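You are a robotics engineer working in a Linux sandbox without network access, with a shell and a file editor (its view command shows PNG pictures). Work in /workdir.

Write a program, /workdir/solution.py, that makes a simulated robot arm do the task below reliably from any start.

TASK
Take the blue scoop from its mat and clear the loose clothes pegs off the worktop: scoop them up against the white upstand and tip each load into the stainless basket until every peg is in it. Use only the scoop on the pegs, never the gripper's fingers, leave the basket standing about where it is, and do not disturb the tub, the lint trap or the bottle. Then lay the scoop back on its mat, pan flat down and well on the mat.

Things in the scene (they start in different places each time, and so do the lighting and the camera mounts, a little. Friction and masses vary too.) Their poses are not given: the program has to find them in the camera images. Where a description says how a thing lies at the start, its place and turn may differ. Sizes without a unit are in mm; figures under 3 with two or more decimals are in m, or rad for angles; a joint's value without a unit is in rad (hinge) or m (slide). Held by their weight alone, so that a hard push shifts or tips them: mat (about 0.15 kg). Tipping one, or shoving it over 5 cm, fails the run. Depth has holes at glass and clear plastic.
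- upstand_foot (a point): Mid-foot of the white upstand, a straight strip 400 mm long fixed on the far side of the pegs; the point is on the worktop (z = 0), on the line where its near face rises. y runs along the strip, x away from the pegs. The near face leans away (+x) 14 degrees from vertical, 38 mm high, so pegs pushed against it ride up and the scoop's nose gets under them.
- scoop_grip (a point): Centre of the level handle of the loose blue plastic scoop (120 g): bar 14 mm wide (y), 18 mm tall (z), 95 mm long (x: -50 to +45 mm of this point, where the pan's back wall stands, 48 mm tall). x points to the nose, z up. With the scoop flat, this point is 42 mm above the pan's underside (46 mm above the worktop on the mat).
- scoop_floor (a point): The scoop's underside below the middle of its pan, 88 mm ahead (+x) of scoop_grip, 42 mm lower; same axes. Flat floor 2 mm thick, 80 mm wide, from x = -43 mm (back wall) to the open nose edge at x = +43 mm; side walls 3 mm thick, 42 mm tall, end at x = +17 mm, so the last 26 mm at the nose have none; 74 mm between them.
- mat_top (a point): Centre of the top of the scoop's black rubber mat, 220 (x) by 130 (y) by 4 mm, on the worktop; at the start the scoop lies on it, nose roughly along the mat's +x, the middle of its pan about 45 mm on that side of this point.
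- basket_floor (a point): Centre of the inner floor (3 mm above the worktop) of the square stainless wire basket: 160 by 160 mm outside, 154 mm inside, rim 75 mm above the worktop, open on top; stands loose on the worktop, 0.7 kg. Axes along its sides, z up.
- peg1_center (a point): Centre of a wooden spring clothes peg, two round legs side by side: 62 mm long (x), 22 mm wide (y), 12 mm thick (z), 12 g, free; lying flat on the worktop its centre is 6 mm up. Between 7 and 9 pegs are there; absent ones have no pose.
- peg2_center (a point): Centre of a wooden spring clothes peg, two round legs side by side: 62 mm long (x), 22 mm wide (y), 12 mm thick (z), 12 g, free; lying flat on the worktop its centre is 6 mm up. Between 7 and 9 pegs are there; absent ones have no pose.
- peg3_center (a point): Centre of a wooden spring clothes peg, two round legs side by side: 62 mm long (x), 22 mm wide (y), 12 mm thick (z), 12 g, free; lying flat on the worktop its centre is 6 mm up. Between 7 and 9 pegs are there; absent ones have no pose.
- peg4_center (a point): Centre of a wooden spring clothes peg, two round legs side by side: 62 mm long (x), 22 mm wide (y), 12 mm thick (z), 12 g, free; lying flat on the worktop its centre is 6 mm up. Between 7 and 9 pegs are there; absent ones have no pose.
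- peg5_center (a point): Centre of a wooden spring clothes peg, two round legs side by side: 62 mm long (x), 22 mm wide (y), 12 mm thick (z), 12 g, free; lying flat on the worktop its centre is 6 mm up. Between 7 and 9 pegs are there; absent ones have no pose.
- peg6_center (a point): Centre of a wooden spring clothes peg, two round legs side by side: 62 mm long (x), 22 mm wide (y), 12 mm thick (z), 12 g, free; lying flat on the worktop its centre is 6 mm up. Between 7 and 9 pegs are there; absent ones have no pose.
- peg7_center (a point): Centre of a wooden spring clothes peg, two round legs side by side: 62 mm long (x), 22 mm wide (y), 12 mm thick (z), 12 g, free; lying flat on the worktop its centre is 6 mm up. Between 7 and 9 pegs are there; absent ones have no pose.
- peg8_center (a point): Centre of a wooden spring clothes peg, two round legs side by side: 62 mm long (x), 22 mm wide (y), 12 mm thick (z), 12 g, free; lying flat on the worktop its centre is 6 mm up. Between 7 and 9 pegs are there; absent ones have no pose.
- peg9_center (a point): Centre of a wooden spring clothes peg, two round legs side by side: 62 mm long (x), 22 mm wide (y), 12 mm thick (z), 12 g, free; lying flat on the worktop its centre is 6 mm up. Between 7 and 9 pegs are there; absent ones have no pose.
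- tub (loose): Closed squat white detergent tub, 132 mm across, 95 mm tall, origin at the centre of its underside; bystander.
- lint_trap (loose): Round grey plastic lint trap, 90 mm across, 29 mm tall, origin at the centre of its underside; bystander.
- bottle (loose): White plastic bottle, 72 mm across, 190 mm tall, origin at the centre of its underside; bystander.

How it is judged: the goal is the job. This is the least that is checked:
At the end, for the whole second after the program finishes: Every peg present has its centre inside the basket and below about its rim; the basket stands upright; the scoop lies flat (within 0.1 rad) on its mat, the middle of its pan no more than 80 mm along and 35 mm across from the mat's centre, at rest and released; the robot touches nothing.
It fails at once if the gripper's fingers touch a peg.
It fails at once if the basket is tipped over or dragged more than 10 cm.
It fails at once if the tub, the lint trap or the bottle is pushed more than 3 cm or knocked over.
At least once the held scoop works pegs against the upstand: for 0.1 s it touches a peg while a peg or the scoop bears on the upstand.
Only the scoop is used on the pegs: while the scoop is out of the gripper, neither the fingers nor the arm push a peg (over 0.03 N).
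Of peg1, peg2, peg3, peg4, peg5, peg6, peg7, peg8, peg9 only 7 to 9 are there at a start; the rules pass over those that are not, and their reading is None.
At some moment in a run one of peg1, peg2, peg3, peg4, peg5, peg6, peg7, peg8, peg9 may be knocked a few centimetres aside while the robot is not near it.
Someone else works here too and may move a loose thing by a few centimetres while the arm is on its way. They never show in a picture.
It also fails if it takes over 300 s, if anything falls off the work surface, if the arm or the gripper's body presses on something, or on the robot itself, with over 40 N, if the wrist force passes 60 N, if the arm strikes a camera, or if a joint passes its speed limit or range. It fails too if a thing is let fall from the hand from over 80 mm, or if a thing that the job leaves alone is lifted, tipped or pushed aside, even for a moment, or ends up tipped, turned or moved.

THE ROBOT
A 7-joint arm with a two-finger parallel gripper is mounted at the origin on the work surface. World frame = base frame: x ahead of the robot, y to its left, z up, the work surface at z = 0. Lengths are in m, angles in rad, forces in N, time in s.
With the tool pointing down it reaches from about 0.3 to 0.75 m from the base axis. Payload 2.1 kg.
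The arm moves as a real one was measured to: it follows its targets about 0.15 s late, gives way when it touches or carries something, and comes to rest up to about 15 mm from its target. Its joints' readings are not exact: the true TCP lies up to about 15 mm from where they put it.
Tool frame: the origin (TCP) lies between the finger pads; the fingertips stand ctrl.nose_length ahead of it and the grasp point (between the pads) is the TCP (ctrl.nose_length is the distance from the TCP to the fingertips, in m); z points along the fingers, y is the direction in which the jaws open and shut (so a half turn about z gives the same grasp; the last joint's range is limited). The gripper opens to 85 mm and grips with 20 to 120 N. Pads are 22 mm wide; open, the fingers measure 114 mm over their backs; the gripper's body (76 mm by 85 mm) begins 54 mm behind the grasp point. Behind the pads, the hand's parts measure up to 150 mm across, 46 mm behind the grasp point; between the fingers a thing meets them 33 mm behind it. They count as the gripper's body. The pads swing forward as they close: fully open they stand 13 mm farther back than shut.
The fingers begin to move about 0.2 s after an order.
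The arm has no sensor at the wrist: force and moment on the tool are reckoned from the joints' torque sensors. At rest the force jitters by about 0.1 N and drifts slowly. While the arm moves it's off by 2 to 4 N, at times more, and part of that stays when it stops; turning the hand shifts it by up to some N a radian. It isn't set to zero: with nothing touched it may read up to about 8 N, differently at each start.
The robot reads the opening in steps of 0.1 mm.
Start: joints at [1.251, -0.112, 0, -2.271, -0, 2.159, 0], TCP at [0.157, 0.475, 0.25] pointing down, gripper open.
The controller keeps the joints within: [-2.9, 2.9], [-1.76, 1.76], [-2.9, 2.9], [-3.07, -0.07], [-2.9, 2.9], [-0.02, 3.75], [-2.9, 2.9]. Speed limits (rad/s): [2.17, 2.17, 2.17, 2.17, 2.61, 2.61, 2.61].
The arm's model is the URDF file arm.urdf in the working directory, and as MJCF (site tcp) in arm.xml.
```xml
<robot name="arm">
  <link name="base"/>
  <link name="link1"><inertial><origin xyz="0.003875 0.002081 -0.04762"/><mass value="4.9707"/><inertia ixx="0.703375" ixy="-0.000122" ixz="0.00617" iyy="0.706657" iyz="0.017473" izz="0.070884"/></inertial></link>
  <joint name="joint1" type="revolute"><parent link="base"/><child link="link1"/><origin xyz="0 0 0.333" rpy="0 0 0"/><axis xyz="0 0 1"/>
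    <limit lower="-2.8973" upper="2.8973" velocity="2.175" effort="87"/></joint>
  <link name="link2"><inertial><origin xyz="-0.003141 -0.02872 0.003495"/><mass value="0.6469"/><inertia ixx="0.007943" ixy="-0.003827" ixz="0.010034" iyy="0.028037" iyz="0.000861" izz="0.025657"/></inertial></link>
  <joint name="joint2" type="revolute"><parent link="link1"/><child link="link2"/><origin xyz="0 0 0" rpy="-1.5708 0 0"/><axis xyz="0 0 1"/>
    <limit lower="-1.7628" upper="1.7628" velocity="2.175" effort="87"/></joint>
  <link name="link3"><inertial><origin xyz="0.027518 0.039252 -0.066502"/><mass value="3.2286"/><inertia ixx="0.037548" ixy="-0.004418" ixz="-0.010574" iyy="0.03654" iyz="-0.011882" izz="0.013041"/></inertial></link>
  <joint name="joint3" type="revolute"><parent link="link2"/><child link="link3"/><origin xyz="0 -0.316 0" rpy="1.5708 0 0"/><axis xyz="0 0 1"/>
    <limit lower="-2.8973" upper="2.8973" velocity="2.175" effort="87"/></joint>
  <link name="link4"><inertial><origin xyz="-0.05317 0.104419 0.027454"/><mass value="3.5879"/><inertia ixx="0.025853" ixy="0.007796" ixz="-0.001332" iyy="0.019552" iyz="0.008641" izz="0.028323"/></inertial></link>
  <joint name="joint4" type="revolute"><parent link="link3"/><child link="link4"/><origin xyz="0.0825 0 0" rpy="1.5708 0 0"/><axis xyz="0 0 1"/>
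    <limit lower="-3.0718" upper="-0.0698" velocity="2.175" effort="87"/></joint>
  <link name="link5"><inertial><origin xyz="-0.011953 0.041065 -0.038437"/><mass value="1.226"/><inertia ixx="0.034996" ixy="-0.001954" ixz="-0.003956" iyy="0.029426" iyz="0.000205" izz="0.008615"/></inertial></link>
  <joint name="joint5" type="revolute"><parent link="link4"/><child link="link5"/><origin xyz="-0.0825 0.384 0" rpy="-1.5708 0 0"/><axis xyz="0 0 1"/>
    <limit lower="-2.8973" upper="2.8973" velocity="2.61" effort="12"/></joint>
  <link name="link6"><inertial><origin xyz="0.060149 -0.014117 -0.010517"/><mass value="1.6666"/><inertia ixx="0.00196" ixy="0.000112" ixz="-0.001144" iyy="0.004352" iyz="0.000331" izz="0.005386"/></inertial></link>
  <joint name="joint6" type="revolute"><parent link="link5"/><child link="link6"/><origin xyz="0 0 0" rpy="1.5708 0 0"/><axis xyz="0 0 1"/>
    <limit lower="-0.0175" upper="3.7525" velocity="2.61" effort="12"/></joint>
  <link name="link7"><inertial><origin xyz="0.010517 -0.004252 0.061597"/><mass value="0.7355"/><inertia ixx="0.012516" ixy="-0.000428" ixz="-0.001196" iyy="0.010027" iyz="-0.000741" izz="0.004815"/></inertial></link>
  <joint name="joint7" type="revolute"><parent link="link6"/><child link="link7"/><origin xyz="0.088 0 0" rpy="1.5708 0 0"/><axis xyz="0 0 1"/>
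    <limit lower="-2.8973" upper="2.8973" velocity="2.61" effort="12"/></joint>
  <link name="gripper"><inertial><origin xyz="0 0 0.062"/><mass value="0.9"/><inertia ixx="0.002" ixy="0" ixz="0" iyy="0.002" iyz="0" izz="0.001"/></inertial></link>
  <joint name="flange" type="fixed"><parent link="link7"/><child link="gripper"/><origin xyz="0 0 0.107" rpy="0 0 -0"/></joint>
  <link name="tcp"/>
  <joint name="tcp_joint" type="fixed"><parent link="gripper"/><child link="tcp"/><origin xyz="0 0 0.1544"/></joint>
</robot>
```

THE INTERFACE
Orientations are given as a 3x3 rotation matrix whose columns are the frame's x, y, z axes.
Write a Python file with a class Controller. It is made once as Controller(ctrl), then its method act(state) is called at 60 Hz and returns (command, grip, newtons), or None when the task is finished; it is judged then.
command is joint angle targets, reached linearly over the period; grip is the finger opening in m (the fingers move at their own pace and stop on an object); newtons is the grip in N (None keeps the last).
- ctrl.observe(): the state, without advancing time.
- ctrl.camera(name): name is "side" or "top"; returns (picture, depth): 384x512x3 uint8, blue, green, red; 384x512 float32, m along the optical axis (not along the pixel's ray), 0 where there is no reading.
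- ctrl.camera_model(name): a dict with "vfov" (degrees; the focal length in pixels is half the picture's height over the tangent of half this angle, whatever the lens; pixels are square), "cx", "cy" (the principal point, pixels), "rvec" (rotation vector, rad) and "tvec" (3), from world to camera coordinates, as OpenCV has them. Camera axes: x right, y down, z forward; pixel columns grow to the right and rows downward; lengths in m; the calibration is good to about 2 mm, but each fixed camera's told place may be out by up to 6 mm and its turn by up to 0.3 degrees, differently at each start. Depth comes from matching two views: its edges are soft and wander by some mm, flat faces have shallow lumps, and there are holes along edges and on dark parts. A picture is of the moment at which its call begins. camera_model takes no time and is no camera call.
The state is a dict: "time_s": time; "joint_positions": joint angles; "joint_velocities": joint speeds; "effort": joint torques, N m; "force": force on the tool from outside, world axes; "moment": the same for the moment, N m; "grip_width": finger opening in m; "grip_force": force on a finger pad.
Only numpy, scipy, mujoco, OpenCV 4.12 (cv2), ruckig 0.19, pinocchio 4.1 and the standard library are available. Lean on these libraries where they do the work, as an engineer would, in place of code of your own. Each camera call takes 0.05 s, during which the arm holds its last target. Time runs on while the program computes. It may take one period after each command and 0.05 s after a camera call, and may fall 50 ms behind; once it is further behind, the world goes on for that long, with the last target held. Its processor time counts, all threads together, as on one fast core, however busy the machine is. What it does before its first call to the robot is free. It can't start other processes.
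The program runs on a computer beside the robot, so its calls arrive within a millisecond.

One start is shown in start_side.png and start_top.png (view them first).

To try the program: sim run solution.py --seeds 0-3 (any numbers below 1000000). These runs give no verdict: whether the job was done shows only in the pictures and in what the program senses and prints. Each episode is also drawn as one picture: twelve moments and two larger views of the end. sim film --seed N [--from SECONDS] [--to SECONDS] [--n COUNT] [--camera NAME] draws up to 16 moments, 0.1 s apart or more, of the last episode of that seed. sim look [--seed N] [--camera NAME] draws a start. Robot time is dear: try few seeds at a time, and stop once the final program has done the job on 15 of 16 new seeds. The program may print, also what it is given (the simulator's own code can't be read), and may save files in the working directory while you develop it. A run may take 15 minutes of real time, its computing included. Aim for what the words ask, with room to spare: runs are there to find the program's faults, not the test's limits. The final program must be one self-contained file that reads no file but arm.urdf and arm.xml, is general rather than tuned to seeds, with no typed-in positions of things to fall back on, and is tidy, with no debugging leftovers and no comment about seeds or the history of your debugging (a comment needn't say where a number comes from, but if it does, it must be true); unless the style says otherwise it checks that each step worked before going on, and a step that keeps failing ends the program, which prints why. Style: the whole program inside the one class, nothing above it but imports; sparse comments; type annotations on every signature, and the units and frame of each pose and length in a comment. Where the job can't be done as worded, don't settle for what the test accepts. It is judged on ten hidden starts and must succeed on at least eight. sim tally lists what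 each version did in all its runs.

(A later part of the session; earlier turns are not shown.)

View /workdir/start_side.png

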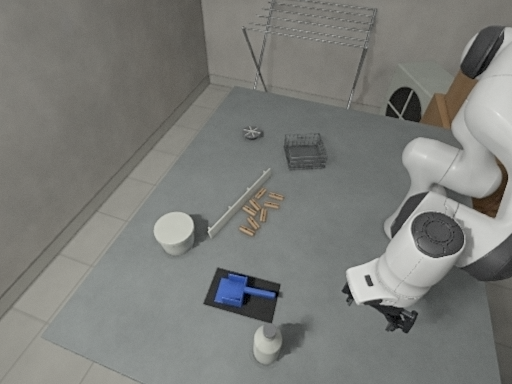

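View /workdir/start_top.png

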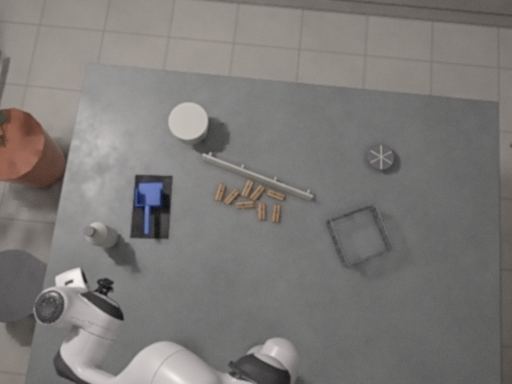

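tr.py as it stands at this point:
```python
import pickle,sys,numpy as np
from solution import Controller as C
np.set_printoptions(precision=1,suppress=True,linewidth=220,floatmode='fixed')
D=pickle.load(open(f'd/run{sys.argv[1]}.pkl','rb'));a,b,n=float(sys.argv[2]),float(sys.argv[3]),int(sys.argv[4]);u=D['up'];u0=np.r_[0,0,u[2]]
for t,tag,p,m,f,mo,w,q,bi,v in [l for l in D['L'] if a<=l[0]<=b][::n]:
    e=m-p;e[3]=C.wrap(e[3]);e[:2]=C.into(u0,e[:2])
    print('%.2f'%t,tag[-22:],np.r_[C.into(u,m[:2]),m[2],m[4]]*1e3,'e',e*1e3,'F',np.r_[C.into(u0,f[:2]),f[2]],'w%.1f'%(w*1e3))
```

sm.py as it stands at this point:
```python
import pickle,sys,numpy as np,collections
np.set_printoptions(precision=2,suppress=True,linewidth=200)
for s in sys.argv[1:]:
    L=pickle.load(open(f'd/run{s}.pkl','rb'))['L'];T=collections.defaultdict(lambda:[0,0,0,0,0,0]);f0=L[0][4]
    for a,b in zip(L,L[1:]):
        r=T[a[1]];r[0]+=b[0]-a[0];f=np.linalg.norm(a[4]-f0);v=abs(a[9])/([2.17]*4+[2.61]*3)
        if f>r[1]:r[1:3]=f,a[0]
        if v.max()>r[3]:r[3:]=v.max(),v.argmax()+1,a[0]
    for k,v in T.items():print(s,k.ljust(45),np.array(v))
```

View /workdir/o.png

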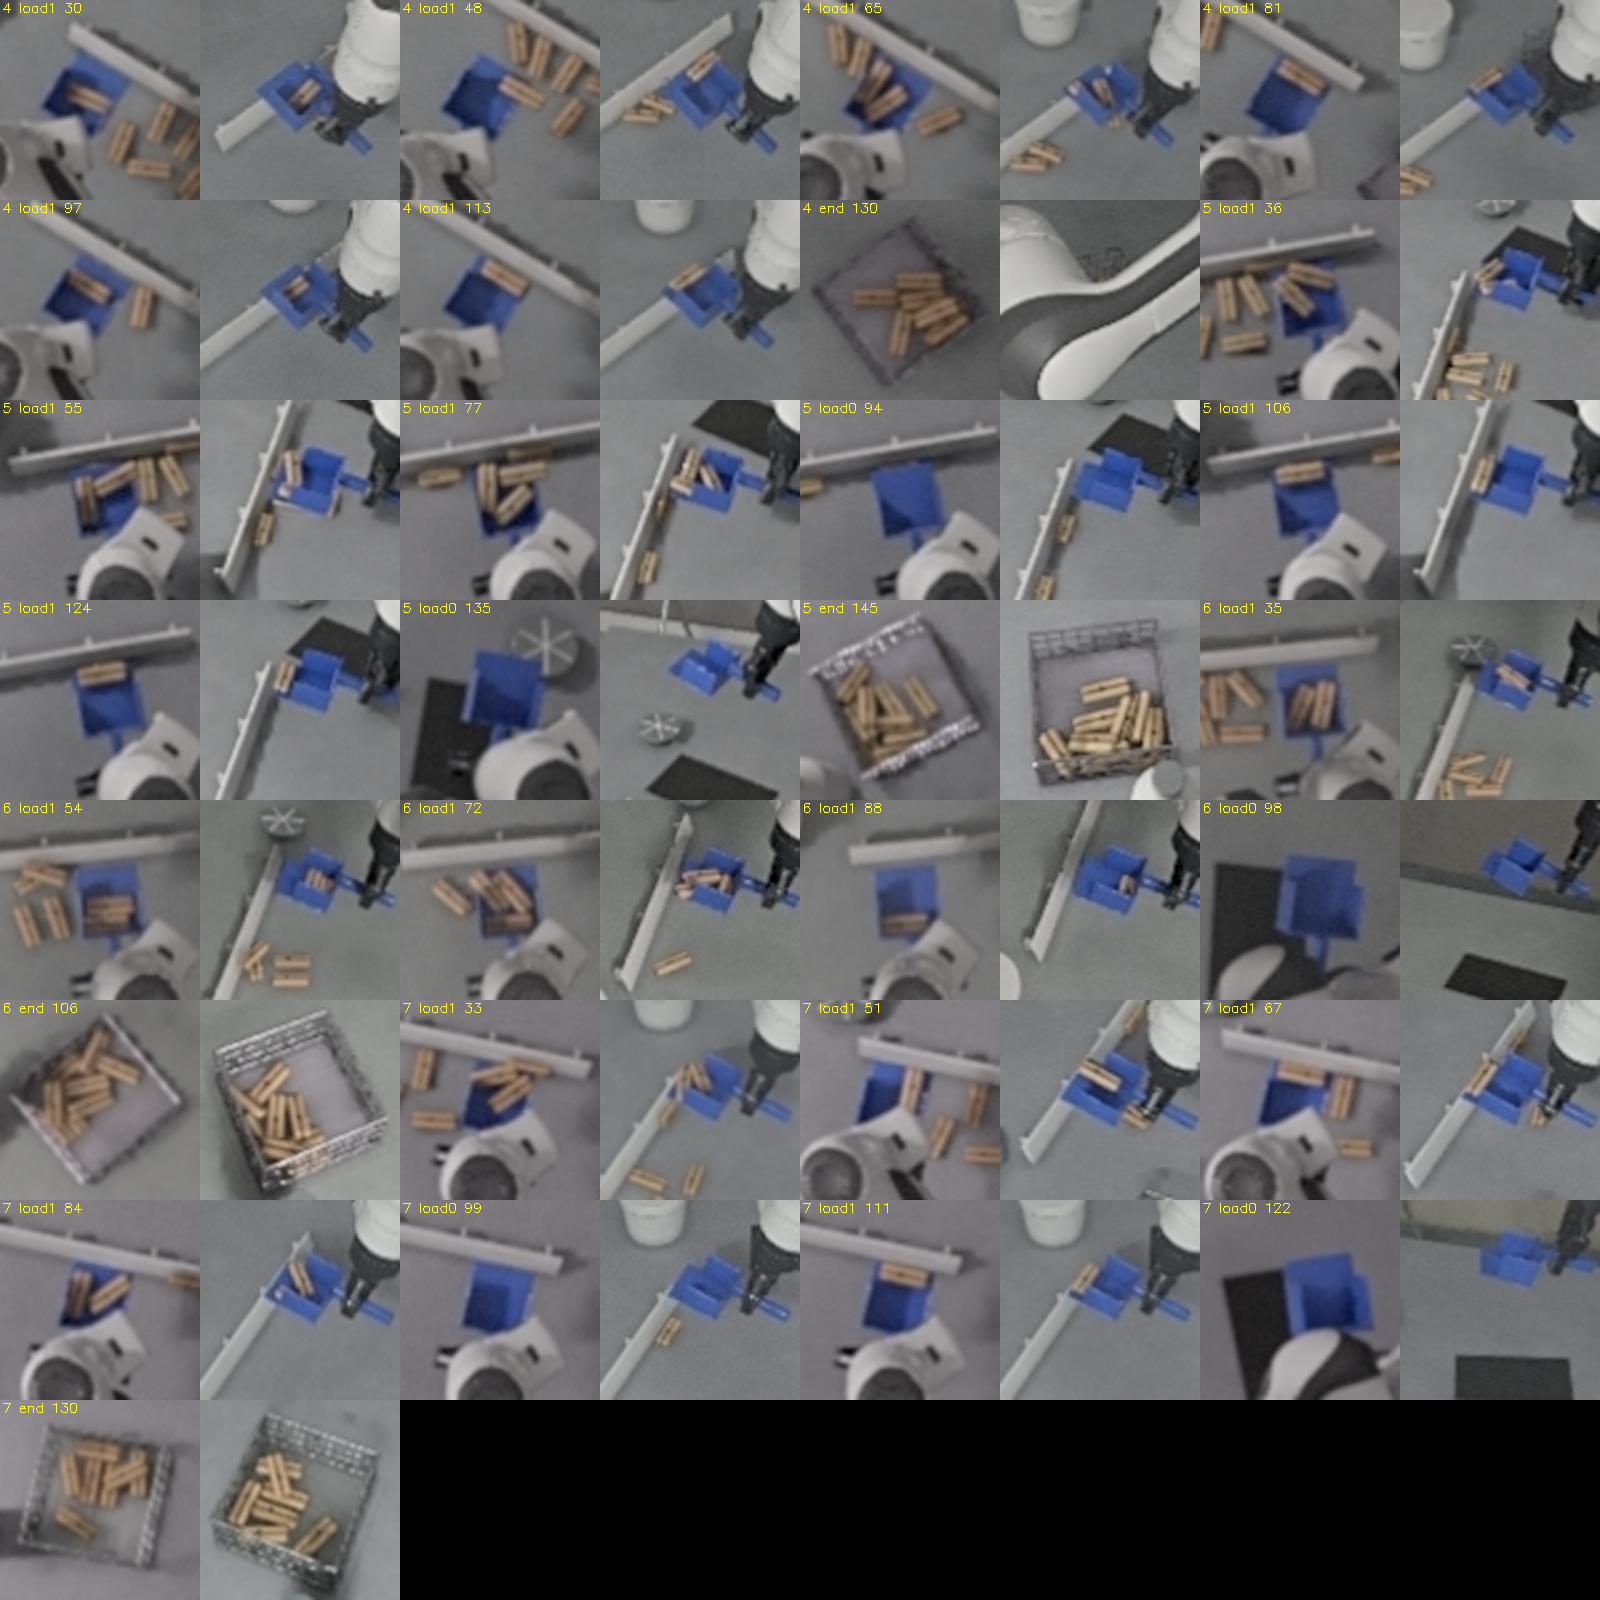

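```bash
cd /workdir; python tr.py 6 15.5 27 8 | cut -c1-170; python tr.py 4 74 79 8;  python tr.py 4 43 46 8; python sm.py 5 6 | awk '{print}' | grep -v hold
```

```text
15.51 ar_pegs/calibrate/move [-160.1   38.2   20.8  109.1] e [ -1.9  -1.8  -4.2  -5.0   9.1 -19.3] F [-0.1  3.9 -1.1] w12.5
15.64 ar_pegs/calibrate/move [-155.4   32.1   25.7  104.3] e [  2.7  -7.9   0.7 -12.0   4.3 -18.0] F [-0.3  2.8 -0.8] w12.5
15.78 ar_pegs/calibrate/move [-155.0   32.7   27.2  103.3] e [ 3.2 -7.3  2.2 -8.7  3.3 -1.3] F [ 0.6  2.3 -1.3] w12.5
15.91 s/calibrate/touch_down [-155.5   40.4   25.8  106.3] e [2.6 0.4 0.8 3.0 6.3 5.4] F [ 1.5  1.4 -1.1] w12.5
16.04 s/calibrate/touch_down [-158.6   47.0   22.9  112.8] e [-0.4  7.0 -2.1 11.6 12.8  7.6] F [ 1.3  1.6 -1.1] w12.5
16.18 s/calibrate/touch_down [-160.7   47.4   21.1  114.9] e [-2.5  7.4 -2.6 10.8 14.9  7.7] F [ 1.0  1.5 -0.6] w12.5
16.31 s/calibrate/touch_down [-159.0   45.2   20.0   99.8] e [-0.8  5.2 -1.8  7.5 -0.2  0.5] F [ 0.1  2.2 -0.3] w12.5
16.44 s/calibrate/touch_down [-158.8   42.8   19.4   92.2] e [-0.6  2.8 -0.4  3.5 -7.8 -3.4] F [0.0 2.5 0.1] w12.5
16.57 s/calibrate/touch_down [-158.3   40.9   19.7   89.8] e [ -0.2   0.9   2.0   0.3 -10.2  -4.6] F [ 0.3  3.0 -0.4] w12.5
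16.71 s/calibrate/touch_down [-158.8   40.1   18.8   90.9] e [-0.6  0.1  3.0 -1.3 -9.1 -4.5] F [ 0.9  2.4 -0.1] w12.5
16.84 s/calibrate/touch_down [-159.6   39.9   16.5   93.4] e [-1.4 -0.1  2.7 -1.8 -6.6 -4.2] F [ 0.6  1.6 -0.0] w12.5
16.98 s/calibrate/touch_down [-160.2   39.9   13.6   95.7] e [-2.0 -0.1  1.9 -2.1 -4.3 -4.1] F [ 0.4  1.8 -0.0] w12.5
17.11 s/calibrate/touch_down [-159.9   39.7   11.2   97.5] e [-1.7 -0.3  1.5 -2.2 -2.5 -3.9] F [0.5 1.7 0.1] w12.5
17.24 s/calibrate/touch_down [-159.0   39.4    9.1   99.0] e [-0.9 -0.6  1.4 -2.4 -1.0 -3.7] F [0.1 1.9 0.2] w12.5
17.38 s/calibrate/touch_down [-158.6   39.1    6.8  100.5] e [-0.4 -0.9  1.1 -2.5  0.5 -3.6] F [0.2 2.1 0.1] w12.5
17.51 s/calibrate/touch_down [-158.4   39.0    4.6  101.7] e [-0.2 -1.0  0.8 -2.7  1.7 -3.6] F [0.3 2.1 0.1] w12.5
17.64 s/calibrate/touch_down [-158.3   38.7    2.6  102.0] e [-0.1 -1.3  0.8 -3.0  2.0 -4.0] F [-0.4  2.4  0.9] w12.5
17.77 s/calibrate/touch_down [-157.3   38.2    2.1   99.3] e [ 0.8 -1.8  2.4 -3.5 -0.7 -5.3] F [-0.5  2.5  1.6] w12.5
17.91 s/calibrate/touch_down [-156.9   38.0    1.5   98.0] e [ 1.3 -2.0  3.8 -3.8 -2.0 -6.0] F [-0.9  2.8  2.6] w12.5
18.04 s/calibrate/touch_down [-156.4   37.6    0.6   96.3] e [ 1.8 -2.4  4.9 -4.1 -3.7 -7.0] F [-1.3  2.8  4.1] w12.5
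18.18 s/calibrate/touch_down [-155.8   37.3   -0.3   94.3] e [ 2.4 -2.7  5.9 -3.7 -5.7 -8.0] F [-1.9  3.1  6.1] w12.5
18.31 s/calibrate/touch_down [-155.3   37.2   -1.4   92.3] e [ 2.9 -2.8  6.9 -2.1 -7.7 -8.6] F [-2.4  3.2  8.8] w12.5
18.44 s/calibrate/touch_down [-154.7   37.3   -2.4   90.0] e [  3.5  -2.7   7.8  -1.3 -10.0  -7.7] F [-2.9  3.0 10.8] w12.5
18.57 ar_pegs/calibrate/move [-154.2   37.4   -3.6   87.8] e [  4.0  -2.6   7.1  -0.6 -12.2  -6.6] F [-3.4  3.1 13.2] w12.5
18.71 ar_pegs/calibrate/move [-153.1   37.2   -1.5   85.0] e [  5.1  -2.8   4.2  -0.4 -15.0  -6.9] F [-0.0  1.9  6.2] w12.5
18.84 ar_pegs/calibrate/move [-155.0   38.8    1.3   93.0] e [ 3.1 -1.2 -1.7  1.3 -7.0 -1.8] F [0.9 0.8 0.5] w12.5
18.98 ar_pegs/calibrate/move [-159.6   41.8    1.6  108.1] e [-1.5  1.8 -6.4  4.4  8.1 18.8] F [ 0.8 -0.1  1.3] w12.5
19.11 ar_pegs/calibrate/move [-160.2   44.6   -0.5  113.2] e [-2.0  4.6 -8.8  6.4 13.2 38.8] F [ 0.3 -1.6  4.1] w12.5
19.24 ar_pegs/calibrate/move [-159.0   48.5   -1.5  109.6] e [-0.9  8.5 -9.7  7.2  9.6 32.5] F [1.7 0.5 1.0] w12.5
19.38 ar_pegs/calibrate/move [-159.3   48.6    0.4  107.3] e [-1.1  8.6 -7.8  4.7  7.3 17.8] F [1.5 2.8 1.2] w12.5
19.51 ar_pegs/calibrate/move [-159.7   41.4    2.7  104.8] e [-1.5  1.4 -5.6 -1.8  4.8  2.6] F [ 1.3  3.8 -0.1] w12.5
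19.64 s/calibrate/touch_down [-160.2   32.6    3.4  103.6] e [ -2.0  -7.4  -4.9 -16.0   3.6   1.2] F [ 0.6  1.8 -1.2] w12.5
19.77 s/calibrate/touch_down [-158.8   32.3    4.4  101.6] e [ -0.6  -7.7  -3.8 -12.5   1.6   3.2] F [ 0.3  2.0 -0.8] w12.5
19.91 s/calibrate/touch_down [-158.1   33.3    4.8  101.0] e [ 0.1 -6.7 -1.8 -7.9  1.0  3.7] F [0.6 1.6 0.2] w12.5
20.04 s/calibrate/touch_down [-158.4   36.5    3.8  102.9] e [-0.2 -3.5 -0.7 -2.2  2.9  4.1] F [ 0.5  1.2 -0.2] w12.5
20.18 s/calibrate/touch_down [-158.4   39.6    3.5  103.7] e [-0.2 -0.4  1.0  3.4  3.7  4.2] F [ 0.8  1.2 -0.2] w12.5
20.31 s/calibrate/touch_down [-159.2   40.8    2.8  105.2] e [-1.0  0.8  2.3  5.4  5.2  4.5] F [0.8 0.7 0.7] w12.5
20.44 s/calibrate/touch_down [-159.6   40.9    2.2  106.1] e [-1.4  0.9  3.7  5.4  6.1  4.7] F [0.8 0.8 2.1] w12.5
20.57 s/calibrate/touch_down [-159.3   41.2    1.3  104.9] e [-1.1  1.2  4.8  5.8  4.9  5.3] F [-0.2  0.5  4.5] w12.5
20.71 s/calibrate/touch_down [-158.1   41.5    0.4  100.0] e [0.1 1.5 5.8 4.4 0.0 6.1] F [-1.1  0.9  6.0] w12.5
20.84 s/calibrate/touch_down [-156.7   41.5   -0.7   94.5] e [ 1.4  1.5  6.8  2.4 -5.5  6.1] F [-1.8  1.0  8.2] w12.5
20.98 s/calibrate/touch_down [-155.6   41.4   -1.7   89.7] e [  2.6   1.4   7.8   1.1 -10.3   4.3] F [-2.7  1.1 10.1] w12.5
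21.11 s/calibrate/touch_down [-154.7   41.3   -2.7   86.3] e [  3.4   1.3   8.7   0.2 -13.7   2.4] F [-3.1  0.5 12.3] w12.5
21.24 s/calibrate/touch_down [-154.1   41.0   -3.9   83.4] e [  4.1   1.0   9.5  -2.1 -16.6   1.0] F [-1.8  0.0 12.6] w12.5
21.38 s/calibrate/touch_down [-155.1   40.1   -7.6   85.3] e [  3.1   0.1   7.9  -4.8 -14.7   0.3] F [-0.4  0.7 12.5] w12.5
21.51 ar_pegs/calibrate/move [-155.5   39.1  -10.2   85.8] e [  2.7  -0.9   6.4  -5.9 -14.2  -0.1] F [-2.6  1.7 20.8] w12.5
21.64 ar_pegs/calibrate/move [-154.9   39.2   -9.2   84.4] e [  3.3  -0.8   4.2  -5.2 -15.6  -0.7] F [-0.1  2.8 10.7] w12.5
21.77 ar_pegs/calibrate/move [-155.2   39.5   -7.3   88.9] e [  3.0  -0.5  -1.8  -2.0 -11.1  -1.2] F [1.7 1.7 4.6] w12.5
21.91 ar_pegs/calibrate/move [-159.9   38.9   -6.8  106.5] e [-1.7 -1.1 -6.8 -2.2  6.5 -0.8] F [1.9 2.0 3.3] w12.5
22.04 ar_pegs/calibrate/move [-160.8   40.4   -7.1  112.7] e [-2.7 -1.3 -7.6 -1.9 12.7 -0.8] F [1.4 1.8 3.7] w12.5
22.18 ar_pegs/calibrate/move [-160.8   40.5   -7.1  112.7] e [-2.6 -1.2 -7.0 -2.1 12.7 -9.1] F [1.1 1.8 3.6] w12.5
22.31 ar_pegs/calibrate/move [-161.0   40.4   -7.4  112.3] e [ -2.8  -1.3  -5.6  -3.5  12.3 -15.3] F [1.3 3.6 2.6] w12.5
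22.44 ar_pegs/calibrate/move [-161.3   40.0   -8.5  112.3] e [-3.1 -1.7 -5.4  1.1 12.3 -1.4] F [0.2 2.5 2.7] w12.5
22.57 s/calibrate/touch_down [-160.9   41.5   -8.6  111.3] e [-2.7 -0.1 -5.2  4.9 11.3  6.8] F [-0.8  1.1  1.9] w12.5
22.71 s/calibrate/touch_down [-160.2   45.5   -8.5  111.0] e [-2.0  3.8 -5.2  9.3 11.0  7.5] F [-0.6  1.1  1.1] w12.5
22.84 s/calibrate/touch_down [-160.0   46.0   -8.5  110.9] e [-1.8  4.3 -3.9  8.4 10.9  6.5] F [-0.9  1.3  1.1] w12.5
22.98 s/calibrate/touch_down [-159.2   45.3   -8.5  107.9] e [-1.0  3.6 -1.9  8.8  7.9  1.0] F [-1.5  2.2  2.2] w12.5
23.11 s/calibrate/touch_down [-158.4   44.8   -8.2  104.2] e [-0.3  3.1  0.4  7.4  4.2 -1.9] F [-1.5  2.2  1.7] w12.5
23.24 s/calibrate/touch_down [-158.5   44.8   -8.5  101.7] e [-0.3  3.1  2.1  5.9  1.7 -2.2] F [-1.8  1.8  2.8] w12.5
23.38 s/calibrate/touch_down [-158.0   44.4   -9.0   98.4] e [ 0.2  2.8  3.6  4.0 -1.6 -2.2] F [-2.0  1.8  4.2] w12.5
23.81 ar_pegs/calibrate/move [-152.9   48.3   -0.5   91.1] e [ 2.1  1.3  2.3  1.6 -8.9 -2.2] F [-2.9  2.7  4.8] w12.5
23.94 ar_pegs/calibrate/move [-153.1   47.2    2.5   92.0] e [ 2.0  0.2 -2.1 -0.2 -8.0 -3.0] F [ 0.1  1.8 -3.1] w12.5
24.07 ar_pegs/calibrate/move [-156.9   43.5   10.1  103.4] e [-1.9 -3.5 -7.1 -7.4  3.4 -4.9] F [ 0.5  1.0 -3.0] w12.5
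24.21 ar_pegs/calibrate/move [-158.2   41.7   21.9  108.0] e [ -3.2  -5.3  -5.5 -11.5   8.0  -5.9] F [-0.4  1.3 -1.7] w12.5
24.34 ar_pegs/calibrate/move [-157.7   42.2   26.8  109.9] e [ -2.6  -4.7  -3.2 -10.5   9.9  -5.2] F [ 1.3  0.6 -2.6] w12.5
24.48 clear_pegs/stroke/move [-157.5   43.9   26.6  110.4] e [-2.6 -2.4 -3.4 -7.5 10.4 -4.9] F [-0.0 -0.1 -2.2] w12.5
24.61 clear_pegs/stroke/move [-157.3   43.7   26.6  110.4] e [-3.4  5.7 -3.4 -3.5 10.4 -4.3] F [-0.0  2.1 -2.1] w12.5
24.74 clear_pegs/stroke/move [-153.9   30.1   27.3  107.1] e [-2.8 14.5 -2.7 -0.1  7.1 -1.6] F [-1.3  5.1 -1.1] w12.5
24.88 clear_pegs/stroke/move [-148.2   -1.3   28.2  102.0] e [-1.0 14.3 -1.8 -0.0  2.0  2.9] F [-0.1  2.1 -0.6] w12.5
25.01 clear_pegs/stroke/move [-143.3  -32.5   28.2  100.8] e [ 0.2 13.0 -1.8  2.5  0.8  6.0] F [-0.6  1.9 -0.6] w12.5
25.14 clear_pegs/stroke/move [-138.8  -52.8   28.6  100.8] e [ 2.3 11.6 -1.2  6.9  0.8  4.3] F [-0.1  1.9 -0.4] w12.5
25.27 clear_pegs/stroke/move [-137.1  -58.8   29.2  100.2] e [ 3.3 11.0  3.5  7.9  0.2  2.3] F [-0.3  3.2  1.2] w12.5
25.41 clear_pegs/stroke/move [-140.3  -58.9   21.0  101.3] e [ 0.1 11.1  3.7  9.1  1.3  2.3] F [0.9 3.3 1.9] w12.5
25.54 clear_pegs/stroke/move [-143.5  -64.0   10.4   99.7] e [-3.1  6.0 -2.0  2.8 -0.3  0.1] F [ 1.2  3.0 -0.8] w12.5
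25.68 pegs/stroke/touch_down [-143.0  -69.7   10.2   94.1] e [-2.6  0.3 -1.8 -5.4 -5.9 -2.6] F [ 0.4  3.8 -1.1] w12.5
25.81 pegs/stroke/touch_down [-139.5  -73.1   13.4   87.5] e [  0.9  -3.1   1.4  -8.5 -12.5  -5.6] F [ 0.2  2.7 -1.4] w12.5
25.94 pegs/stroke/touch_down [-138.4  -73.6   14.1   86.0] e [  2.0  -3.6   3.9  -8.6 -14.0  -6.3] F [ 0.3  2.5 -0.1] w12.5
26.07 pegs/stroke/touch_down [-140.2  -72.9   10.7   91.3] e [ 0.2 -2.9  2.4 -8.4 -8.7 -4.1] F [ 0.3  2.1 -0.6] w12.5
26.21 pegs/stroke/touch_down [-141.4  -72.2    8.3   95.1] e [-1.0 -2.2  2.0 -8.0 -4.9 -2.4] F [ 0.9  1.8 -0.5] w12.5
26.34 pegs/stroke/touch_down [-142.2  -71.0    6.2   98.1] e [-1.8 -1.0  2.0 -6.7 -1.9 -0.8] F [0.9 1.3 0.1] w12.5
26.48 pegs/stroke/touch_down [-142.8  -69.8    4.1  101.3] e [-2.4  0.2  1.9 -5.3  1.3  0.8] F [0.5 1.3 0.0] w12.5
26.61 pegs/stroke/touch_down [-142.9  -69.4    2.0  103.9] e [-2.5  0.6  1.8 -4.6  3.9  2.0] F [-0.0  1.6  1.5] w12.5
26.74 lear_pegs/stroke/slide [-142.1  -70.0    0.0  114.3] e [-1.1  0.0  2.7 -4.5  2.9  1.6] F [-0.3  1.8  2.5] w12.5
26.88 lear_pegs/stroke/slide [-140.9  -70.3    0.5  111.8] e [ 0.7 -0.3  3.2 -2.9  5.1  0.9] F [-0.1  2.3  1.9] w12.5
74.00 pegs/stroke/touch_down [ -98.2 -119.1   19.5  103.8] e [ 0.8  2.9  7.8 11.6  3.8  4.9] F [-2.7  0.7 -0.9] w12.5
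74.13 pegs/stroke/touch_down [-100.5 -120.8   15.9  106.3] e [-1.5  1.2  6.2  7.4  6.3  2.6] F [-2.7  1.5 -0.3] w12.5
74.27 pegs/stroke/touch_down [-101.3 -122.2    7.8  105.6] e [-2.3 -0.2  0.0  5.5  5.6  0.4] F [-4.1  1.3 -0.4] w12.5
74.40 pegs/stroke/touch_down [-100.7 -122.8    2.7  103.5] e [-1.7 -0.8 -3.0  3.2  3.5 -0.5] F [-4.1  0.6 -0.6] w12.5
74.53 pegs/stroke/touch_down [ -99.3 -122.7    2.2   99.2] e [-0.3 -0.7 -1.6  1.1 -0.8  0.6] F [-4.3  0.5  0.1] w12.5
74.67 pegs/stroke/touch_down [ -99.0 -122.4    2.4   97.8] e [-0.0 -0.4  0.7  0.3 -2.2  1.0] F [-4.1  0.8 -0.6] w12.5
74.80 pegs/stroke/touch_down [ -99.0 -122.2    2.0   97.3] e [ 0.0 -0.2  2.2 -0.1 -2.7  1.0] F [-4.1  0.4  0.4] w12.5
74.93 pegs/stroke/touch_down [ -98.5 -121.9    1.3   95.4] e [ 0.5  0.1  3.6 -0.3 -4.6  1.4] F [-4.5  0.3  1.9] w12.5
75.07 pegs/stroke/touch_down [ -97.9 -121.5    0.6   93.0] e [ 1.1  0.5  4.9 -0.3 -7.0  2.0] F [-5.0  0.4  3.5] w12.5
75.20 pegs/stroke/touch_down [ -97.3 -121.1   -0.2   90.5] e [ 1.7  0.9  6.1 -0.0 -9.5  2.7] F [-5.4  0.1  5.5] w12.5
75.33 pegs/stroke/touch_down [ -96.6 -120.8   -1.1   88.1] e [  2.4   1.2   7.2   0.3 -11.9   3.2] F [-5.6  0.3  7.5] w12.5
75.47 pegs/stroke/touch_down [ -96.1 -120.4   -2.1   85.8] e [  2.9   1.6   8.2   0.6 -14.2   3.7] F [-6.3  0.2  9.9] w12.5
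75.60 lear_pegs/stroke/slide [ -94.3 -120.1   -0.1   59.4] e [  3.4   1.9   8.8   0.8 -16.3   4.2] F [-6.7  0.4 12.4] w12.5
75.73 lear_pegs/stroke/slide [ -93.1 -119.5    0.1   56.7] e [  4.0   2.5   9.0   0.6 -23.2   5.2] F [-6.8 -1.0 11.0] w12.5
75.87 lear_pegs/stroke/slide [ -89.8 -118.8    1.8   70.0] e [  5.5   3.2  10.7  -5.9 -22.9   3.9] F [-6.4  0.4  5.9] w12.5
76.00 lear_pegs/stroke/slide [ -87.4 -119.0    1.1   89.4] e [  6.9   3.0  10.0 -12.5 -10.5   1.1] F [-6.7  0.5  8.8] w12.5
76.13 clear_pegs/stroke/push [ -87.5 -119.0    0.4   92.3] e [  6.0   3.0   9.3 -12.9  -7.7   0.3] F [-4.5  0.2  8.6] w12.5
76.27 clear_pegs/stroke/push [ -87.0 -118.9    0.3   92.2] e [  2.3   3.1   9.2 -13.1  -7.8   0.3] F [-7.8  0.1 10.8] w12.5
76.40 clear_pegs/stroke/push [ -82.2 -118.5    0.9   88.6] e [ -0.3   3.5   9.8  -9.9 -11.4   0.9] F [-8.3  0.6  9.4] w12.5
76.53 clear_pegs/stroke/push [ -72.9 -119.0    1.3   83.5] e [  0.9   3.0  10.3  -4.3 -16.5   2.1] F [-7.4  1.3  8.5] w12.5
76.67 clear_pegs/stroke/push [ -64.7 -119.6    1.4   81.0] e [  1.2   2.4  10.3  -0.4 -19.0   3.3] F [-7.1  1.0  9.3] w12.5
76.80 clear_pegs/stroke/push [ -57.1 -120.0    1.6   80.4] e [  0.8   2.0  10.5   1.5 -19.6   4.2] F [-7.5  1.3  8.2] w12.5
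76.93 clear_pegs/stroke/push [ -49.6 -120.3    1.8   81.0] e [  0.2   1.7  10.7   2.0 -19.0   4.6] F [-7.9  1.3  7.8] w12.5
77.07 clear_pegs/stroke/push [ -42.1 -120.5    1.7   81.8] e [ -0.2   1.5  10.7   1.9 -18.2   4.8] F [-8.6  1.1  7.3] w12.5
77.20 clear_pegs/stroke/push [ -34.4 -120.5    1.6   82.5] e [ -0.5   1.5  10.5   1.5 -17.5   4.8] F [-8.5  0.4  8.4] w12.5
77.33 clear_pegs/stroke/push [ -26.5 -120.5    1.5   82.9] e [ -0.4   1.5  10.4   1.1 -17.1   4.8] F [-8.8  0.4  9.2] w12.5
77.47 clear_pegs/stroke/push [ -19.1 -120.4    1.6   82.7] e [  1.0   1.6  10.5   0.5 -17.3   5.2] F [-7.9  0.5  8.8] w12.5
77.60 clear_pegs/stroke/push [ -14.4 -120.3    1.7   82.8] e [  1.4   1.7  10.6  -0.9 -17.2   5.9] F [-7.8  0.8  8.8] w12.5
77.73 clear_pegs/stroke/push [ -10.9 -120.4    1.9   82.8] e [  1.5   1.6  10.8  -2.4 -17.2   6.5] F [-7.7  0.6  8.7] w12.5
77.87 clear_pegs/stroke/push [  -7.5 -120.5    1.9   82.8] e [  1.6   1.5  10.8  -3.4 -17.2   7.0] F [-8.0  0.7  8.6] w12.5
78.00 clear_pegs/stroke/push [  -3.8 -120.6    1.9   83.1] e [  1.9   1.4  10.8  -3.2 -16.9   7.0] F [-7.6  0.6  8.9] w12.5
78.13 clear_pegs/stroke/push [  -0.1 -120.6    1.9   83.2] e [  2.3   1.4  10.9  -2.3 -16.8   6.4] F [-7.3  0.4  8.3] w12.5
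78.27 clear_pegs/stroke/push [   3.2 -120.7    1.9   83.9] e [  2.2   1.3  10.8  -1.1 -16.1   5.5] F [-10.2   0.8  11.0] w12.5
78.40 clear_pegs/stroke/push [   3.1 -120.8    1.5   90.7] e [-1.2  1.2 10.4  0.3 -9.3  3.6] F [-11.0   0.6  10.9] w12.5
78.53 clear_pegs/stroke/push [   3.5 -121.0    2.2   95.7] e [-4.1  1.0 11.1  1.6 -4.3  2.4] F [-12.3   0.6  10.0] w12.5
78.67 lear_pegs/stroke/slide [   3.4 -121.0    2.3   99.4] e [-3.0  1.0 11.3  2.9 -0.6  1.9] F [-7.6 -0.4  7.6] w12.5
78.80 lear_pegs/stroke/slide [   3.4 -120.9    2.3   86.9] e [  0.3   1.1  11.2   3.4 -13.1   5.1] F [-6.1  0.8  8.1] w12.5
78.93 /stroke/lift_load/move [   3.4 -120.8    2.2   77.3] e [  0.9   1.2  11.1   3.7 -22.6   7.6] F [-6.2  1.4  8.5] w12.5
43.01 clear_pegs/stroke/push [-60.2  40.7   0.1  95.3] e [-3.9  0.7  3.7  0.3 -4.7  2.3] F [-5.0  1.0  2.7] w12.5
43.14 clear_pegs/stroke/push [-55.8  40.6  -0.7 102.4] e [-7.5  0.6  2.9 -0.5  2.4 -0.7] F [-11.1   0.5   6.7] w12.5
43.27 clear_pegs/stroke/push [-55.4  41.1   0.1 110.4] e [-11.0   1.1   3.7  -1.5  10.4  -3.7] F [-10.6  -0.6   4.7] w12.5
43.41 clear_pegs/stroke/push [-54.8  40.7   0.7 113.3] e [-14.5   0.7   4.3  -2.8  13.3  -4.8] F [-14.9   1.1   4.5] w12.5
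43.54 clear_pegs/stroke/push [-54.3  40.5   1.6 118.4] e [-17.9   0.5   5.2  -4.3  18.4  -6.8] F [-16.1   1.8   3.7] w12.5
43.67 lear_pegs/stroke/slide [-54.0  40.4   1.6 124.1] e [-21.1   0.4   5.2  -5.6  24.1  -9.2] F [-19.2   2.1   4.9] w12.5
43.81 lear_pegs/stroke/slide [-54.1  40.6   1.7 126.6] e [-19.4   0.6   5.3  -5.7  26.6 -10.0] F [-15.0   1.6   3.7] w12.5
43.94 lear_pegs/stroke/slide [-54.5  40.6   1.3 114.6] e [-10.6   0.6   5.0  -5.4  14.6  -2.4] F [-9.2  2.2  2.2] w12.5
44.08 lear_pegs/stroke/slide [-56.1  39.9   2.2  93.5] e [ 0.4 -0.1  5.8 -3.1 -6.5  9.9] F [-1.1  2.3 -2.2] w12.5
44.21 lear_pegs/stroke/slide [-61.1  38.9   0.9  84.4] e [  3.6  -1.1   4.5   0.8 -15.6  14.1] F [-1.2  1.6  0.2] w12.5
44.34 lear_pegs/stroke/slide [-63.2  39.0   0.1  82.9] e [  2.8  -1.0   3.8   2.2 -17.1  14.4] F [-2.1  1.9  2.5] w12.5
44.48 clear_pegs/stroke/push [-63.0  39.2   0.4  83.2] e [  1.0  -0.8   4.0   2.3 -16.8  14.3] F [-2.9  0.9  1.3] w12.5
44.61 clear_pegs/stroke/push [-62.0  40.5   0.2  95.6] e [-3.5  0.5  3.8  2.0 -4.4  6.9] F [-4.5  0.3  2.3] w12.5
44.74 clear_pegs/stroke/push [-56.3  42.9  -0.2 103.0] e [-5.9  2.9  3.4 -0.2  3.0  2.4] F [-8.9  1.4  5.8] w12.5
44.88 clear_pegs/stroke/push [-55.9  43.5  -1.1 116.1] e [-10.5   3.5   2.5  -0.8  16.1  -5.7] F [-12.8  -0.9   8.1] w12.5
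45.01 clear_pegs/stroke/push [-55.4  43.4  -0.2 118.3] e [-13.9   3.4   3.4  -1.6  18.3  -6.9] F [-15.7   0.1   6.7] w12.5
45.14 clear_pegs/stroke/push [-54.7  43.4   1.0 122.9] e [-17.2   3.4   4.6  -2.7  22.9  -9.4] F [-17.4   0.8   5.0] w12.5
45.27 clear_pegs/stroke/push [-54.1  43.2   2.2 127.6] e [-20.6   3.2   5.8  -3.9  27.6 -12.0] F [-18.5   1.2   3.3] w12.5
45.41 lear_pegs/stroke/slide [-54.1  42.9   2.6 130.6] e [-19.4   2.9   6.2  -4.4  30.6 -13.7] F [-13.5   1.0   0.8] w12.5
45.54 lear_pegs/stroke/slide [-54.6  42.8   1.7 121.1] e [-12.7   2.8   5.3  -4.0  21.1  -7.7] F [-11.0   1.5   2.9] w12.5
45.67 lear_pegs/stroke/slide [-55.6  42.2   1.9 102.9] e [-4.7  2.2  5.5 -2.8  2.9  3.1] F [-4.8  1.5  0.4] w12.5
45.81 lear_pegs/stroke/slide [-56.1  41.1   1.4  93.2] e [-1.3  1.1  5.0 -2.9 -6.8  8.6] F [-4.2  1.8  1.4] w12.5
45.94 /stroke/lift_load/move [-56.1  41.0   1.3  92.6] e [-1.1  1.0  4.8 -3.0 -7.1  8.9] F [-4.5  1.7  1.9] w12.5
5 take_scoop/move                               [ 9.62  6.   10.38  0.44  4.    4.88]
5 take_scoop/set_jaws                           [0.93 3.26 9.6  0.01 2.   9.02]
5 clear_pegs/inspect/stand_aside/move           [ 4.88  5.94 12.93  0.51  4.   13.  ]
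5 clear_pegs/calibrate/move                     [ 7.57  6.33 14.78  0.45  7.   20.9 ]
5 clear_pegs/calibrate/touch_down               [ 4.35  5.   21.58  0.07  6.   21.62]
5 clear_pegs/stroke/move                        [ 17.45   6.02 115.17   0.39   4.    45.79]
5 clear_pegs/stroke/touch_down                  [  8.97  14.67 101.57   0.08   6.    87.83]
5 clear_pegs/stroke/slide                       [ 6.2  21.89 73.61  0.17  6.   71.81]
5 clear_pegs/stroke/push                        [ 16.8   20.62  73.54   0.12   4.   102.3 ]
5 clear_pegs/stroke/lift_load/move              [14.1  31.6  53.31  0.27  6.   74.72]
5 clear_pegs/tip_load/move                      [36.55  6.41 43.2   0.54  7.   56.04]
5 clear_pegs/confirm_clear/move                 [  3.63   6.85 132.1    0.44   4.   133.17]
5 clear_pegs/confirm_clear/inspect/stand_aside/move [  1.72   4.96 136.27   0.27   2.   136.32]
5 return_scoop/lay_down/move                    [  5.61   5.4  138.56   0.42   4.   138.16]
5 return_scoop/lay_down/touch_down              [  1.28   3.89 141.04   0.03   6.   141.12]
5 return_scoop/lay_down/set_jaws                [  0.83   5.26 142.09   0.01   6.   142.28]
6 take_scoop/move                               [10.17  5.05  5.83  0.54  1.    3.98]
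6 take_scoop/set_jaws                           [ 0.93  3.45 10.3   0.01  2.    9.57]
6 clear_pegs/calibrate/move                     [ 6.94 21.51 21.52  0.42  7.   19.23]
6 clear_pegs/calibrate/touch_down               [ 5.3  20.78 21.46  0.11  6.   16.24]
6 clear_pegs/stroke/move                        [ 9.2   6.54 61.88  0.61  4.   79.29]
6 clear_pegs/stroke/touch_down                  [ 6.02 15.53 82.19  0.09  6.   81.11]
6 clear_pegs/stroke/slide                       [ 4.48 20.71 49.27  0.15  6.   30.01]
6 clear_pegs/stroke/push                        [13.03 19.19 49.21  0.13  4.   30.77]
6 clear_pegs/stroke/lift_load/move              [ 9.4  27.8  85.61  0.26  6.   85.86]
6 clear_pegs/tip_load/move                      [25.63  6.36 41.17  0.46  5.   37.44]
6 clear_pegs/confirm_clear/move                 [ 3.98  6.65 94.97  0.55  2.   95.26]
6 return_scoop/lay_down/move                    [ 5.53  3.97 99.42  0.35  6.   99.53]
6 return_scoop/lay_down/touch_down              [  0.95   4.15 102.96   0.04   6.   102.44]
6 return_scoop/lay_down/set_jaws                [  0.83   3.79 103.09   0.01   7.   103.14]
```

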